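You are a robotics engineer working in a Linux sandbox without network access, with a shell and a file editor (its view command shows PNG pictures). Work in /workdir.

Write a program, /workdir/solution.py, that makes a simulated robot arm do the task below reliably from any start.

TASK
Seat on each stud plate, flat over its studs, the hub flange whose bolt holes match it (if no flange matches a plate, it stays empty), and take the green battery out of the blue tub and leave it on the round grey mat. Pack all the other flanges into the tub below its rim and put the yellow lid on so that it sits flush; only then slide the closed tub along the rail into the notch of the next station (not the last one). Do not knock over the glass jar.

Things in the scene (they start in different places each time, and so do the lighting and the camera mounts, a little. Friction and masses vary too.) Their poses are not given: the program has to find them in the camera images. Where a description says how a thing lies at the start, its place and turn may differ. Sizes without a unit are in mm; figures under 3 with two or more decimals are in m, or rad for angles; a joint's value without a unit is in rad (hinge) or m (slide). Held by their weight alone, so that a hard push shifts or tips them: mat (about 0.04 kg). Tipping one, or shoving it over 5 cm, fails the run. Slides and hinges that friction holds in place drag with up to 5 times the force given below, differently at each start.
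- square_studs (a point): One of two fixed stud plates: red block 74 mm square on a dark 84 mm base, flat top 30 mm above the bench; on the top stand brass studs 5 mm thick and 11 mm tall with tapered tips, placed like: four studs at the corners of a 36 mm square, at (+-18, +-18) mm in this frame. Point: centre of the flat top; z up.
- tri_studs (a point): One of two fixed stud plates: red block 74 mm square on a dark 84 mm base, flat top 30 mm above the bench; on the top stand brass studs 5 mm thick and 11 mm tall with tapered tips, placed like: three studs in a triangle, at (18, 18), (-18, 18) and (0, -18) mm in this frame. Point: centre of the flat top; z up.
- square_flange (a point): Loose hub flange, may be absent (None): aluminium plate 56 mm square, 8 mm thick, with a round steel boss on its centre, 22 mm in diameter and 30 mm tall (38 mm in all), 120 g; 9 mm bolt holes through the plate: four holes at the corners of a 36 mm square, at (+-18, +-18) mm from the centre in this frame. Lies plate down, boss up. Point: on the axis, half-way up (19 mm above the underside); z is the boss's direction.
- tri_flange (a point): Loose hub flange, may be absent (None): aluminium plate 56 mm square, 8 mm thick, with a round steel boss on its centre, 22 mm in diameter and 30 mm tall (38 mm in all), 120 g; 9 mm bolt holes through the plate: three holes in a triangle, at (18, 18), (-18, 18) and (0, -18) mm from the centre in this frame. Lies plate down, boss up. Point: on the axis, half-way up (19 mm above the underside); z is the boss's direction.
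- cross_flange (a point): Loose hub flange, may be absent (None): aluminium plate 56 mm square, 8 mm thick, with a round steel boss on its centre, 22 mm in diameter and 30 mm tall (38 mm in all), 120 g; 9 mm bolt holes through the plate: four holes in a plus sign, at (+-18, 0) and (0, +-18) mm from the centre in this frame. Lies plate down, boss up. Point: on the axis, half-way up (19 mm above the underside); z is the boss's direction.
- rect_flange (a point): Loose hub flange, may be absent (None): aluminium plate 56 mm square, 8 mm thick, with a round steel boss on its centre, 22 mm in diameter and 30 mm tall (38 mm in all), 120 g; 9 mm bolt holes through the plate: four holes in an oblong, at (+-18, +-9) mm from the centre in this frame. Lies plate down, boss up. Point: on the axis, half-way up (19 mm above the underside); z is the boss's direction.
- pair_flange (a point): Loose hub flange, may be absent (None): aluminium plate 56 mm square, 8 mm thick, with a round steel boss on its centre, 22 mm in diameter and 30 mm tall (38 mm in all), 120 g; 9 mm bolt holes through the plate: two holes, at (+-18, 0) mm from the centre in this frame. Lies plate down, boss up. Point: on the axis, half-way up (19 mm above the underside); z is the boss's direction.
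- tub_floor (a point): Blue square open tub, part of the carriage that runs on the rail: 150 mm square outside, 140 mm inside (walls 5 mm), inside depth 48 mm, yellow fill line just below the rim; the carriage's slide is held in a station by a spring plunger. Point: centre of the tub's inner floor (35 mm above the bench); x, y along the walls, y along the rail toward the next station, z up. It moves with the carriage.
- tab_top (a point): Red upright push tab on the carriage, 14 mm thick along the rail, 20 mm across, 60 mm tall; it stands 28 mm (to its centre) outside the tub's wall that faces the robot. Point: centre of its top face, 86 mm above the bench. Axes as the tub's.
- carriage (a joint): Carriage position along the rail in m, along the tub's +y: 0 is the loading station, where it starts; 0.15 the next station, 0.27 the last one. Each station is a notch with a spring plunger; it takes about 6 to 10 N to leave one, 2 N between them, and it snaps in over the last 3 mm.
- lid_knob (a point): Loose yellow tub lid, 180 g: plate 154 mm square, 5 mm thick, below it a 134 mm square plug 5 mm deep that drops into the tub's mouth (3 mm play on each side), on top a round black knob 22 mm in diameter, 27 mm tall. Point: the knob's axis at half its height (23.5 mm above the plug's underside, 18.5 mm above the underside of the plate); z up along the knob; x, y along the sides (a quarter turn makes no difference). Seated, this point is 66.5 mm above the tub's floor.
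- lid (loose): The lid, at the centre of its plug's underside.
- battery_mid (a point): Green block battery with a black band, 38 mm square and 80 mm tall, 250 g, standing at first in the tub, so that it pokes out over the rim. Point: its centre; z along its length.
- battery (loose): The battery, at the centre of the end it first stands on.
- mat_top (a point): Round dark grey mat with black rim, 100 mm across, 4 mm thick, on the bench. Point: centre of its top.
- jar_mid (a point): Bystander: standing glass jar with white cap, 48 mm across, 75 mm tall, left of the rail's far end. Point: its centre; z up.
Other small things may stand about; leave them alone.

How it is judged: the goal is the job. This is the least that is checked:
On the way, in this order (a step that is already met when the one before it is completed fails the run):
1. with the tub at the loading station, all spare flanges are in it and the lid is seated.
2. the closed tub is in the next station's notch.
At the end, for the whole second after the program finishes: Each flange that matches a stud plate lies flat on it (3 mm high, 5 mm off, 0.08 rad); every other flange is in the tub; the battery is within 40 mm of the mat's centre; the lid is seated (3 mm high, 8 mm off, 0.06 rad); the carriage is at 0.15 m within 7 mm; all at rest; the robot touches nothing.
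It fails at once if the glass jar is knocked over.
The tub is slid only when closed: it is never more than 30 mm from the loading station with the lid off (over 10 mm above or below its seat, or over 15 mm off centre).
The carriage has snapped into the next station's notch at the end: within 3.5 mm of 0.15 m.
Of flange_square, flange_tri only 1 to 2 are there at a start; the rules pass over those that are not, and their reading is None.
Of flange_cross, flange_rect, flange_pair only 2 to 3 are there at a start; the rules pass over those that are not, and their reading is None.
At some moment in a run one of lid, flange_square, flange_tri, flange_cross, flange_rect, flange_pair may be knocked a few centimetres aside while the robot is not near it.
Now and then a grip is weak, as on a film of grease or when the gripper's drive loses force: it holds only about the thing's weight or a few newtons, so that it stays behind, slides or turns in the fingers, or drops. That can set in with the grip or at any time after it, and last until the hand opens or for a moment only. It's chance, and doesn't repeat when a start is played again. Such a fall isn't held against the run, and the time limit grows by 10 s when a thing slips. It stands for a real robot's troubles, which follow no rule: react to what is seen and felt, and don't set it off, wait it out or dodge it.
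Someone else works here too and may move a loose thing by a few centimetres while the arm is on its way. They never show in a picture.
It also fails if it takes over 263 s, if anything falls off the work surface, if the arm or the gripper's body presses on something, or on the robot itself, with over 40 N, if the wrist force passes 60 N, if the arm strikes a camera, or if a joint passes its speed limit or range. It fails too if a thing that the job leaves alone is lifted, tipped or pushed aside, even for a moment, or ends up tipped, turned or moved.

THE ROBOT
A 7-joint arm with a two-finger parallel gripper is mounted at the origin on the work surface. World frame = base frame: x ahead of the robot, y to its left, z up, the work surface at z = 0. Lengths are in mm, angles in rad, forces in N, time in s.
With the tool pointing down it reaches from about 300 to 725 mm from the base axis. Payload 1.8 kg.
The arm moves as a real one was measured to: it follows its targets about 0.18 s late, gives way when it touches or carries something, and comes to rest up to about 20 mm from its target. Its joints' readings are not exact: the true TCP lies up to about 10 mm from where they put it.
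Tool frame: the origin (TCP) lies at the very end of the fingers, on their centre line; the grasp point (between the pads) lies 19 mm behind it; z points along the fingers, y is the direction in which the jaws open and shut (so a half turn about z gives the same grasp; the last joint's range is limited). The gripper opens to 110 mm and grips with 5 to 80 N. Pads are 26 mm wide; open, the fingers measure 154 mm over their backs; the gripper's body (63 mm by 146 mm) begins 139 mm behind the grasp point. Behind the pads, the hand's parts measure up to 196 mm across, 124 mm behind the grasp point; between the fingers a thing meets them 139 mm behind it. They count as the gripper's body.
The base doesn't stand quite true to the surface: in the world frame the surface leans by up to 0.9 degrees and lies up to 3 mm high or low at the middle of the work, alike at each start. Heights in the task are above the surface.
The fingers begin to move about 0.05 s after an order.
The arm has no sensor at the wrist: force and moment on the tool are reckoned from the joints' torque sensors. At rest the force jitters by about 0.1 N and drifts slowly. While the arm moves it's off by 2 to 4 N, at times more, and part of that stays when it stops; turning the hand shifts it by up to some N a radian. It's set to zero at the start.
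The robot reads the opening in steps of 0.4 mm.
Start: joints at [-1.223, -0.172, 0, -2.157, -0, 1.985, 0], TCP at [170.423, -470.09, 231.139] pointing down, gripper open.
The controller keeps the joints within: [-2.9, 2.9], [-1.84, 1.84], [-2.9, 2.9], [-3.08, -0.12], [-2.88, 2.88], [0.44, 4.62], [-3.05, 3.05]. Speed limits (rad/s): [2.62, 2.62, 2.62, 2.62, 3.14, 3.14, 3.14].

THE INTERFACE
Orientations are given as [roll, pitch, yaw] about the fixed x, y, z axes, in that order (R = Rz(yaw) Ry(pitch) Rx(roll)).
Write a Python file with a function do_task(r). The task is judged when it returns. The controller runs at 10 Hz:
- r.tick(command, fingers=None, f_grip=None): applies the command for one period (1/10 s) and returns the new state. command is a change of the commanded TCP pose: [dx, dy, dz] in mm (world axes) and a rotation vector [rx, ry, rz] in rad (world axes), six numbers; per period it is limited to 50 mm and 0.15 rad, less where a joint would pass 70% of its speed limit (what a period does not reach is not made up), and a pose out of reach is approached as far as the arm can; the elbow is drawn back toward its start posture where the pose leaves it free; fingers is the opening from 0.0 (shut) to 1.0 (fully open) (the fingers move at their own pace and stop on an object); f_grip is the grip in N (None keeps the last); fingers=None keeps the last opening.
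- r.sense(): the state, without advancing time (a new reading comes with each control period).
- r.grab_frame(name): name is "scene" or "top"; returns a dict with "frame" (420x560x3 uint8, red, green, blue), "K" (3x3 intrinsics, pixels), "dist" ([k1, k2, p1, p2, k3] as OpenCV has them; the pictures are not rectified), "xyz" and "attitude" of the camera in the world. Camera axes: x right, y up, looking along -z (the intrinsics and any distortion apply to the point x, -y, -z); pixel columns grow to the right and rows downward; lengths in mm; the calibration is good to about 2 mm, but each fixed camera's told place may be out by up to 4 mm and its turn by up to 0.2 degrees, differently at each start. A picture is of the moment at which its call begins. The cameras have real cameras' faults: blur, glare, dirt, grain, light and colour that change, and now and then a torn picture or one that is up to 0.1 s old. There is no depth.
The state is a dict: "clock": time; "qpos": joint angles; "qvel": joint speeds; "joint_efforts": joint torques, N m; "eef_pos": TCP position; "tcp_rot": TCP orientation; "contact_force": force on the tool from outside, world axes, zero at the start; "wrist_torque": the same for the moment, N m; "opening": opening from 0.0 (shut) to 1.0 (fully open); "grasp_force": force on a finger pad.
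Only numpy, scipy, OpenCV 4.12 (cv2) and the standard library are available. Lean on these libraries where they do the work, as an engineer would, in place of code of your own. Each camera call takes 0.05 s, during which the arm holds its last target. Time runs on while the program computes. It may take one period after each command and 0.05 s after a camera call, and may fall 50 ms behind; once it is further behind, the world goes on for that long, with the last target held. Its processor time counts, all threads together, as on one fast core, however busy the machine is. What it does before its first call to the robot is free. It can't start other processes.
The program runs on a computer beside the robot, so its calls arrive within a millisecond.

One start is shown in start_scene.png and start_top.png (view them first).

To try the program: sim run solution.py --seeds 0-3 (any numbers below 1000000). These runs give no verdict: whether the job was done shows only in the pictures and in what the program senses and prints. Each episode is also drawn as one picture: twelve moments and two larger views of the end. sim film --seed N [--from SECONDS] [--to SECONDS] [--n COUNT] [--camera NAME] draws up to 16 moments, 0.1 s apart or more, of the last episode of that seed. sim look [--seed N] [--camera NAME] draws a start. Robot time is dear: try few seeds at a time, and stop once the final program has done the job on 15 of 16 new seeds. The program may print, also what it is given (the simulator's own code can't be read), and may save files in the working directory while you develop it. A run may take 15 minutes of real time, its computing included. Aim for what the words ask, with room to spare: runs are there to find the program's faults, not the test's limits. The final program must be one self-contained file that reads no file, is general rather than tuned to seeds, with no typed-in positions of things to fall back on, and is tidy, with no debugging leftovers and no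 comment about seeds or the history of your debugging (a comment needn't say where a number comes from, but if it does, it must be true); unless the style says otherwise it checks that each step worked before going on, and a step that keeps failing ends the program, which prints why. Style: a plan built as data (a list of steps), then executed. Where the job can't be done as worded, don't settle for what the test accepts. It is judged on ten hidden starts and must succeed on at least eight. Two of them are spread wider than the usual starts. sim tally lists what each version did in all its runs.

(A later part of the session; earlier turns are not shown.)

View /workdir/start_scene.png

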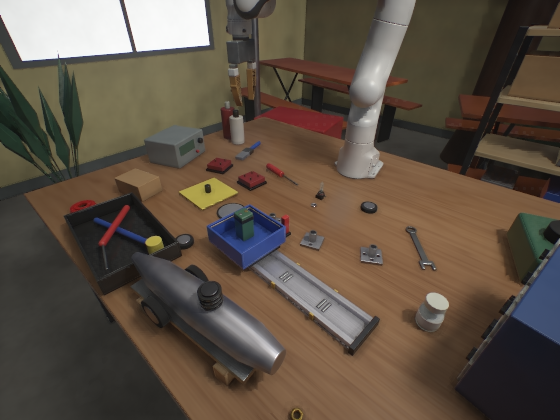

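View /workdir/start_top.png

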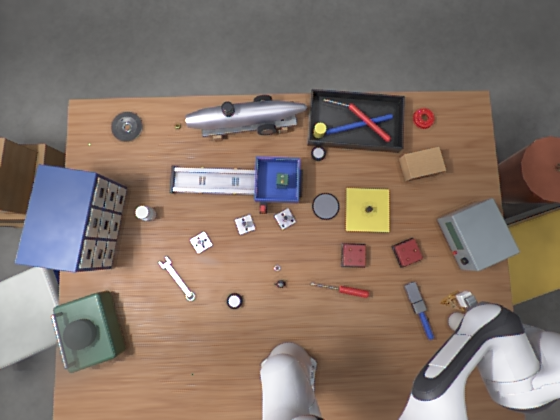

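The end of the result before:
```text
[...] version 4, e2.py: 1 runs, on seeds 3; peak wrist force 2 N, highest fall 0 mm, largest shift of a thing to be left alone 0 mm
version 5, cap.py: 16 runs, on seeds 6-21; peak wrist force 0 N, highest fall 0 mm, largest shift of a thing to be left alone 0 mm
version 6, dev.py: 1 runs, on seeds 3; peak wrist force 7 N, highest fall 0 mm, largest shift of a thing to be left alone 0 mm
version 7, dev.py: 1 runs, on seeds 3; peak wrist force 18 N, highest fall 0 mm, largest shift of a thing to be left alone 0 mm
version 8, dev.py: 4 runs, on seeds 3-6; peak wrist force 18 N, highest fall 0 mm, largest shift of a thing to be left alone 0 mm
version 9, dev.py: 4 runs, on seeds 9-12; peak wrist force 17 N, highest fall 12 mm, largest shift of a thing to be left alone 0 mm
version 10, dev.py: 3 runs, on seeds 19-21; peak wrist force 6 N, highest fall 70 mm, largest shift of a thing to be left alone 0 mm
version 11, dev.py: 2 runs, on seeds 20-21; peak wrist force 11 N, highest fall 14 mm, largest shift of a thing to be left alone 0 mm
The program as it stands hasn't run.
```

```bash
cd /workdir && cat src/a_vision.py src/b_world.py | sed -n 345,590p
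```

```bash
cd /workdir && cat gt.sh tip_tail.py dbg_tail.py; grep -v cand d/r20.txt | head -120; cat lg.py
```

```text

def weighted_solve(a, b, weight):
    aw = a.T * weight
    return np.linalg.solve(aw @ a + 1e-3 * np.eye(a.shape[1]), aw @ b)


def patches_of(thing, views, covers=(), margin=3):
    patches = [Patch(view, thing, covers, margin) for view in views]
    return [patch for patch in patches if patch.visible > 0.3]


# The ways in which a fit may move a thing, as rows of (shift, turn).
FREE = np.eye(6)
SHIFT, PLANAR = FREE[[0, 1]], FREE[[0, 1, 5]]


def fit(thing, views, free=PLANAR, covers=(), rounds=8, margin=3):
    """Gauss-Newton fit of a thing's pose; match is the share of the picture it explains."""
    radius = np.ptp(thing.shape.points[:, :2], axis=0).max() / 2
    probes = np.asarray(free) / np.repeat([1, radius], 3)
    patches = []
    for count in range(rounds):
        patches = patches_of(thing, views, covers, margin)
        normal, gradient = 1e-2 * np.eye(len(free)), np.zeros(len(free))
        for patch in patches:
            shares = patch.shares(thing)
            palette, residual, weight = patch.explain(shares)
            slopes = np.hstack([(patch.shares(thing.moved(p)) - patch.shares(thing.moved(-p)))
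                                @ palette / 2 for p in probes])
            slopes -= shares @ weighted_solve(shares, slopes, weight)
            slopes = slopes.reshape(-1, len(free), 3)
            weight = weight / (np.average((residual ** 2).sum(1), weights=weight) + 10)
            normal += np.einsum("nic,njc->ij", slopes * weight[:, None, None], slopes)
            gradient += np.einsum("nic,nc->i", slopes, residual * weight[:, None])
        step = np.clip(np.linalg.solve(normal, gradient), -4, 4)
        thing = thing.moved(step @ probes)
        if count and np.abs(step).max() < 0.12:
            break
    matches = [1 - patch.misfit(thing) / patch.misfit() for patch in patches]
    return replace(thing, match=float(np.mean(matches)) if matches else 0.0)


def contrast(thing, views, covers=()):
    """How well the thing's outline parts one hue from the hues around it, from 0 to 1."""
    values = []
    for patch in patches_of(thing, views, covers, margin=4):
        inside = patch.shares(thing)[:, :len(thing.shape.paints)].sum(1)
        hue = (patch.colours + 8) / (patch.colours + 8).sum(1, keepdims=True)
        terms = np.c_[hue, np.ptp(hue, axis=1)]
        error = inside - terms @ np.linalg.lstsq(terms, inside, rcond=None)[0]
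        values.append((np.sqrt(max(0, 1 - error.var() / (inside.var() + 1e-9))), patch.visible))
    return sum(v * w ** 2 for v, w in values) / (sum(w ** 2 for _, w in values) + 1e-9)


def paleness(flange, view):
    """The darker parts of a flange's plate against its surroundings, in the weakest channel."""
    patch = Patch(view, flange)
    shares, pale = patch.shares(flange), patch.colours.min(1)
    plate = shares[:, flange.shape.paints.index("plate")] > 0.7
    around = shares[:, :len(flange.shape.paints)].sum(1) < 0.1
    if not plate.any() or not around.any():
        return 0.0
    return np.percentile(pale[plate], 30) / (np.median(pale[around]) + 1)


def pattern_scores(thing, shapes, views, covers=()):
    """(evidence, thing) for each hole or stud pattern in each distinct turn, best first."""
    patches = patches_of(thing, views, covers, margin=0)
    blank = [patch.misfit(thing) for patch in patches]
    scores = []
    for kind, shape in shapes.items():
        for k in range(DISTINCT_TURNS[kind]):
            guess = replace(thing, shape=shape, kind=kind, rot=thing.rot @ about_z(k * QUARTER))
            evidence = sum(np.log(b / p.misfit(guess)) for b, p in zip(blank, patches))
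            scores.append((evidence, guess))
    return sorted(scores, key=lambda score: -score[0])


# ---------------------------------------------------------------- coarse search by colour

def ramp(value, low, high):
    return np.clip((value - low) / (high - low), 0, 1)


def colour_score(image, colour):
    """How much each pixel looks like the named colour, from 0 to 1."""
    r, g, b = cv2.split(image.astype(np.float32) + 8)
    if colour == "blue":
        return ramp((b - np.maximum(r, g)) / b, 0.08, 0.25)
    purple = np.log(r * b / g ** 2)  # Near zero for grey and for wood, in warm or cold light.
    if colour == "red":
        return ramp(purple, 0.08, 0.3) * ramp((r - b) / r, 0.0, 0.1)
    if colour == "green":
        return ramp(-purple, 0.02, 0.15) * ramp((g - r) / g, 0.0, 0.08) * ramp(g / b, 0.7, 0.85)
    if colour == "yellow":
        return ramp((g - b) / g, 0.12, 0.3) * ramp((g - b) / (np.abs(r - b) + 1), 0.6, 0.8)
    # Grey and dark are judged against the bench nearby, whose look changes with the glare.
    around = cv2.medianBlur(image, 51).astype(np.float32) + 8
    if colour == "dark":
        return ramp((r + g + b) / around.sum(2), 0.95, 0.6)
    tint = np.abs(r - b) / np.maximum(r, b)
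    usual = np.abs(around[..., 0] - around[..., 2]) / around.max(2)
    grey = ramp(tint / np.maximum(usual, 0.2), 0.8, 0.3)
    lightness = b / around[..., 2]
    return grey * (ramp(lightness, 1.0, 1.25) if colour == "white" else ramp(g, 50, 90))


class Map:
    """A square grid over a part of the bench, onto which pictures are laid."""
    CELL = 3.0

    def __init__(self, centre=(510, 0), reach=(350, 660)):
        axes = [np.arange(c - r, c + r, self.CELL) for c, r in zip(centre, reach)]
        self.xy = np.stack(np.meshgrid(*axes, indexing="ij"), -1)

    def lay(self, view, z):
        points = np.dstack([self.xy, np.full(self.xy.shape[:2], z)])
        pixels = view.camera.project(points).astype(np.float32)
        return cv2.remap(view.image, pixels, None, cv2.INTER_LINEAR)

    def colour(self, view, z, colour):
        return colour_score(self.lay(view, z), colour)

    def stamp(self, outline, size):
        canvas = np.zeros((size * 4, size * 4), np.float32)
        corners = (outline[:, ::-1] / self.CELL + size / 2) * 4 - 0.5
        cv2.fillConvexPoly(canvas, np.rint(corners).astype(np.int32), 1.0)
        return cv2.resize(canvas, (size, size), interpolation=cv2.INTER_AREA)

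    def response(self, score, outline, border=10.0):
        """Mean score inside the outline less the mean in a border around it."""
        radius = np.linalg.norm(outline, axis=1).max()
        size = 2 * int((radius + 1.5 * border) / self.CELL + 1) + 1
        inside = self.stamp(outline, size)
        around = self.stamp(outline * (1 + 1.4 * border / radius), size) - inside
        return cv2.filter2D(score, -1, inside / inside.sum() - around / around.sum())

    def search(self, score, outline, period=QUARTER, count=1, least=0.25):
        """The best places for an outline: a list of (strength, position, rotation)."""
        yaws = np.arange(0, period - 1e-6, QUARTER / 7) if period else [0.0]
        stack = np.array([self.response(score, outline @ about_z(a)[:2, :2].T) for a in yaws])
        best, found = stack.max(0), []
        while len(found) < count and best.max() > least:
            i, j = np.unravel_index(best.argmax(), best.shape)
            found.append((float(best[i, j]), at_height(self.xy[i, j], 0),
                          about_z(yaws[stack[:, i, j].argmax()])))
            cv2.circle(best, (int(j), int(i)), int(1.5 * outline.max() / self.CELL), 0, -1)
        return found


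# ---------------------------------------------------------------- the things on the bench

def in_reach(point):
    return 240 < np.hypot(point[0], point[1]) < 800


def locate(shape, views, colour, z, outline, count=1, area=None, base=0.0, period=QUARTER):
    """Rough poses of things that show the given colour and outline at height z."""
    area = area or Map()
    score = np.mean([area.colour(view, z, colour) for view in views], axis=0)
    return [Thing(shape, at_height(pos, base), rot, match=strength)
            for strength, pos, rot in area.search(score, outline, period, count, least=0.2)
            if in_reach(pos)]


def locate_mat(views, area=None):
    """The mat, by its black rim."""
    area = area or Map()
    rings = [area.stamp(disc(d, corners=48), 43) for d in (78, 90, 102, 114)]
    rim, beside = rings[2] - rings[1], rings[3] - rings[2] + rings[1] - rings[0]
    score = sum(area.colour(view, MAT_TOP, "dark") for view in views)
    response = cv2.filter2D(score, -1, rim / rim.sum() - beside / beside.sum())
    return Thing(MAT, at_height(area.xy.reshape(-1, 2)[response.argmax()], 0))


def locate_jar(views):
    """The jar, by its white cap, which both cameras must see at the same place."""
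    area = Map()
    top, scene = (area.colour(view, JAR_TOP, "white") for view in views)
    places = area.search(np.minimum(top, scene) + 0.3 * scene, disc(44), period=0, least=0)
    return Thing(JAR, places[0][1])


def best_of(things, name, count=1):
    if len(things) < count:
        raise StepFailed(f"cannot find the {name}")
    return sorted(things, key=lambda thing: -thing.match)[:count]


def adjust_cameras(views, things):
    """Correct both cameras so that they agree on things that lie on a level bench.

    Returns the shift and turn that lead from the robot's base frame to the bench frame.
    """
    points, pixels = [], []
    for thing, height, covers in things:
        first = fit(thing, views[:1], covers=covers)
        second = fit(first, views[1:], covers=covers, rounds=14)
        if min(first.match, second.match) > 0.4 and abs(wrap(first.yaw - second.yaw)) < 0.06:
            marks = [t.point((0, 0, height)) for t in (first, second)]
            points.append(marks[0])
            pixels.append([v.camera.project(m) for v, m in zip(views, marks)])
    if len(points) < 2:
        raise StepFailed("too few things are seen by both cameras")
    points, pixels = np.array(points), np.array(pixels)
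    spread = np.r_[[1e-3, 1e-3, 4, 0.009, 0.009, 1e-6], ([2.5] * 3 + [0.002] * 3) * 2]

    def cameras(x):
        base, *own = (x[:18] * spread).reshape(3, 6)
        return [replace(v.camera, pos=turn(base[3:]) @ (v.camera.pos + e[:3]) + base[:3],
                        rot=turn(base[3:]) @ turn(e[3:]) @ v.camera.rot)
                for v, e in zip(views, own)]

    def residuals(x):
        moved = points + level(x[18:].reshape(-1, 2), 0)
        errors = np.ravel([c.project(moved) - pixels[:, i] for i, c in enumerate(cameras(x))])
        return np.r_[x[:18], np.arcsinh(errors / 0.4) * 2]

    x = least_squares(residuals, np.zeros(18 + 2 * len(points)), ftol=1e-4).x
    for view, camera in zip(views, cameras(x)):
        view.camera.pos, view.camera.rot = camera.pos, camera.rot
    return x[:6] * spread[:6]


class World:
    """Where everything was when last seen. Flanges go by the name of their hole pattern."""

    def __init__(self, views):
        self.views = self.first_views = views
        self.loose, self.seen = {}, {}
        self.felt_seated = set()
        self.jar = self.tab_place = None
        tub, = best_of(locate(TUB, views[:1], "blue", TUB_RIM - 8, oblong(152, 152), 2), "tub")
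        self.tub = replace(tub, rot=about_z(wrap(tub.yaw, QUARTER)))
        battery, = best_of(locate(BATTERY, views, "green", TUB_FLOOR + 77, oblong(38, 38),
                                  area=Map(tub.pos, (100, 100)), base=TUB_FLOOR), "battery")
        battery = self.loose["battery"] = fit(battery, views[:1])
        self.tub = fit(self.tub, views[:1], covers=[battery])
        covers = self.covers()
        lid, = best_of(locate(LID, views, "yellow", 10, oblong(154, 154), 2), "lid")
        plates = []
        for guess in locate(PLATE, views, "red", 26, oblong(78, 78), 4):
            plate = fit(guess, views[:1], rounds=12)
            plates.append(replace(plate, match=guess.match + contrast(plate, views, covers)))
        DEBUG('plates', np.array([p.match for p in plates]))
        plates = best_of(plates, "two stud plates", 2)
```

```text
#!/bin/bash
# builds dev.py (with logging) and solution.py (without); runs dev.py on the seeds given
cd /workdir; cat src/*.py tip_tail.py dbg_tail.py > dev.py; cat src/*.py | grep -vE '^\s*(DEBUG|LOG|SHOT|OVER)\(' > solution.py
[ -z "$1" ] && exit
sim run dev.py --seeds $1 > o.txt; grep -v -e LOGNAME -e 'drawn,' -e printed: o.txt
python3 - <<'P'
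import re,os
for b in re.split(r'(?m)^(?=seed \d+:)',open('o.txt').read()):
    m=re.match(r'seed (\d+):.*?LOGNAME (\S+)',b,re.S)
    if m:
        for x in('txt','pkl'): os.rename(f'd/{m[2]}.{x}',f'd/r{m[1]}.{x}')
P
def do_task(r):
    c=Workcell(r);w=c.world;n='tri' if 'tri' in w.loose else 'square';f=w.loose[n]
    g=c.pick(n,FLANGE_GRIP,[replace(f,pos=w.tub.point((-40,-82,TUB_RIM)),rot=w.tub.rot@about_z(k*QUARTER)) for k in range(4)]);c.carry(n,g,4);c.arm.held=None;c.arm.move_fingers(90.,40)
    survey_patiently(c);print(w.loose[n].pos,w.loose[n].tilt)
    execute([s for s in make_plan(w) if s.args==(n,)],c);print('done')

import pickle, os, traceback
np.set_printoptions(precision=1, suppress=True, linewidth=200)
_L=[];_S=[];_O=[];_T=[];_R=[None];_print=print
def print(*a): _print(*a); _T.append(' '.join(map(str,a)))
def DEBUG(*a): _T.append('%6.1f '%_R[0].sense()['clock']+' '.join('%.2f'%x if isinstance(x,(float,np.floating)) else str(x) for x in a))
def LOG(a): _L.append((a.state['clock'],a.target.pos,a.pose.pos,a.error(),a.force,a.opening,a.state['grasp_force'],a.state['qpos'],a.commands[-1]))
def SHOT(c,name,f,im): _S.append((c.robot.sense()['clock'],name,{**f,'frame':im}))
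def OVER(v,t):
    s=t.shape;px=v.camera.project(t.point(s.points));f=((t.local(v.camera.pos)-s.centres)*s.normals).sum(1)>0
    _O.append((len(_S)-1,[px[s.bounds[i]:s.bounds[i+1]] for i in np.flatnonzero(f)]))
_do=do_task
def do_task(r):
    _R[0]=r
    try: _do(r)
    except Exception: print(traceback.format_exc())
    finally:
        n='run_%.3f'%_S[0][2]['xyz'][0];_print('LOGNAME',n)
        open('d/'+n+'.txt','w').write('\n'.join(_T)+'\n');pickle.dump((_L,_S[:85],_O),open('d/'+n+'.pkl','wb'))
   0.8 plates [1.3 1.4 0.7]
   2.0   hand 0.32
   2.0   obs hand [ 0.7 -0.3] 0.11
   6.4   settle 11 [ 0.2  1.5 -0.6  4.3  1.   0.1]
   6.5   hand 0.88
   6.5   obs hand [1.4 3.3] 0.85
   6.5   moved? 0.85 0.88 0.12
   7.3   settle 7 [0.7 0.2 0.2 0.9 0.3 1.2]
   8.9   touch [502.7 139.3  10.7] [-1.4 -0.7 -4.2] 5.92
   9.0   obs hand [-2.7] 1.01
   9.8   grip 18.92 35.96
   9.8   obs held [0. 0. 0.] 0.00
  13.0   settle 9 [ 0.  -0.7  0.7 -0.3 -1.4  0.1]
  17.3   rest [477.  286.5   0. ] [-0.6 -2.  -0.5] 0.15 0.24 0.31
  17.5   rest [505.1 139.2   0. ] [ 1.8 -3.9  0.8] 0.34 0.06 0.21
  17.9   rest [459. 301.   0.] [ 0.  -0.3 -0.5] 0.02 0.86 0.86
  18.5   dropped [502. 432.   0.] []
  19.4   dropped [256. 189.   0.] []
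  20.3   dropped [628. -84.   0.] [116.  112.  102.8]
  21.1   dropped [ 241. -465.    0.] [116.  112.  102.8]
  21.1   rest [621.3 -83.6  38.5] [-0.5 -1.  -3.4] 0.02 0.47 0.46
[621.3 -83.6  38.5] 2.086345334253876
 21.1 s: stand the tri flange up
  24.6   settle 6 [ 1.1  0.8 -2.7  3.3 -2.7 -2.8]
  24.6   hand 0.77
  24.6   obs hand [ 2.7 -1.1] 1.24
  24.7   moved? 0.62 0.67 0.61
  25.2   settle 4 [ 1.2 -0.1 -1.2  1.2 -1.2  2.2]
  26.3   settle 1 [-0.4 -0.  -0.2 -0.8 -2.6 -0.2]
  27.2   grip 48.01 29.99
         failed: the fingers closed to 48 mm, not 56 mm
 31.3 s: stand the tri flange up
  34.7   settle 6 [ 1.1  0.9 -3.   3.7 -3.1 -2.7]
  34.7   hand 0.79
  34.7   obs hand [ 0.6 -0.5] 0.41
  34.8   moved? 0.61 0.63 0.81
  35.4   settle 5 [-0.  -0.4 -0.4  0.7 -1.   1.3]
  36.5   settle 1 [ 0.6 -0.1  0.4 -1.1 -3.1 -0.1]
  37.4   grip 49.76 29.98
  37.4   obs held [0. 0. 0.] 0.00
  40.9   settle 8 [-0.6  0.6 -1.7  0.2  0.3  0.4]
  41.9   touch [530.1  93.6  46.3] [ -1.2  -0.1 -10.6] 5.97
  48.4   rest [622.  -85.3  38.5] [-0.6  0.5 -2.1] 0.35 0.43 0.47
  49.9   dropped [469.  63.   0.] []
  50.7   dropped [ 241. -465.    0.] []
  51.5   dropped [256. 189.   0.] []
  52.2   dropped [505. 438.   0.] []
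         looking again: cannot find the tri
  52.9   rest [ 546.7 -320.9    0. ] [-0.   0.1 -0.6] 0.02 0.83 0.84
  53.0   rest [710.   52.5  35. ] [0.3 0.4 0.3] 0.01 0.66 0.66
  53.1   rest [478.4 -24.    0. ] [-0.5 -0.4 -0.7] 0.01 0.86 0.87
  53.1   rest [458.9 301.    0. ] [ 0.1 -0.4 -0.5] 0.03 0.86 0.86
  53.3   rest [626.2 -84.7  38.5] [ 1.1 -2.1  0.7] 0.05 0.47 0.46
  54.8   dropped [472.  63.   0.] []
  55.7   dropped [ 238. -465.    0.] []
  56.6   dropped [253. 192.   0.] []
  57.3   dropped [ 472. -570.    0.] []
         looking again: cannot find the tri
  58.0   rest [ 546.9 -321.     0. ] [-0.   0.5 -0.2] 0.02 0.83 0.83
  58.1   rest [709.9  52.6  35. ] [0.4 0.3 0.1] 0.01 0.67 0.67
  58.1   rest [478.4 -24.    0. ] [-0.5 -0.4 -0.7] 0.01 0.88 0.89
  58.2   rest [459. 301.   0.] [ 0.  -0.3 -0.4] 0.02 0.86 0.86
  58.4   rest [625.2 -83.1  38.5] [ 1.2 -1.2 -2.1] 0.29 0.18 0.35
  59.9   dropped [472.  63.   0.] [120.9 107.8]
  60.5   dropped [505. 438.   0.] [120.9 107.8]
  61.2   dropped [ 235. -468.    0.] [120.9 107.8]
  62.1   dropped [ 727. -132.    0.] [120.9 107.8]
  62.2   rest [467.1  59.   28.5] [3.1 2.8 2. ] 0.07 0.53 0.62
 62.2 s: stand the tri flange up
  65.9   settle 7 [-0.3  0.4 -2.6  0.4 -1.4  0.5]
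  66.0   hand 0.89
  66.0   obs hand [-0.1  0.4] 0.26
  66.0   moved? 0.45 0.42 0.17
  66.2   settle 1 [-0.3  1.  -0.6 -0.5 -1.9  0.8]
  67.3   settle 1 [ 1.4  0.1  0.8 -0.4 -5.   0.1]
  68.2   grip 48.71 30.00
         failed: the fingers closed to 49 mm, not 56 mm
 72.4 s: stand the tri flange up
  75.9   settle 6 [-0.2  0.1 -2.5  0.5  0.4 -0.4]
  75.9   hand 0.90
  75.9   obs hand [0.1 0.3] 0.21
  76.0   moved? 0.43 0.45 0.57
  76.2   settle 1 [ 0.4  1.  -0.9 -0.3 -2.4  1.4]
  77.3   settle 1 [ 1.1  0.1  0.7 -0.4 -5.   0.2]
  78.2   grip 48.71 30.00
         failed: the fingers closed to 49 mm, not 56 mm
 82.4 s: stand the tri flange up
  85.9   settle 6 [-0.4  0.1 -2.8  0.6  0.4 -0.4]
  85.9   hand 0.90
  85.9   obs hand [-0.   0.5] 0.31
  86.0   moved? 0.46 0.46 0.96
  86.2   settle 1 [ 0.4  1.1 -1.1 -0.3 -2.8  1.3]
  87.3   settle 1 [ 1.2  0.1  0.7 -0.4 -5.   0.1]
  88.2   grip 48.71 30.00
         failed: the fingers closed to 49 mm, not 56 mm
Traceback (most recent call last):
  File "/workdir/dev.py", line 1694, in do_task
    try: _do(r)
         ~~~^^^
  File "/workdir/dev.py", line 1679, in do_task
    execute([s for s in make_plan(w) if s.args==(n,)],c);print('done')
    ~~~~~~~^^^^^^^^^^^^^^^^^^^^^^^^^^^^^^^^^^^^^^^^^^^^^
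  File "/workdir/dev.py", line 1650, in execute
    raise StepFailed(f"could not {step.title} in {MAX_TRIES} tries")
program.StepFailed: could not stand the tri flange up in 5 tries

import sys,pickle,numpy as np
np.set_printoptions(precision=1,suppress=True,linewidth=220)
L,S,O=pickle.load(open(f'd/r{sys.argv[1]}.pkl','rb'));t0,t1=map(float,sys.argv[2:4])
for a,l in zip(L,L[1:]):
    if t0<=l[0]<=t1: print('%.1f'%l[0],l[2],'e',l[3]*[1,1,1,1e3,1e3,1e3],'F',l[4],'%.1f %.0f'%l[5:7],'dq',(l[7]-a[7])*1e3,'c',l[8][:3])
```

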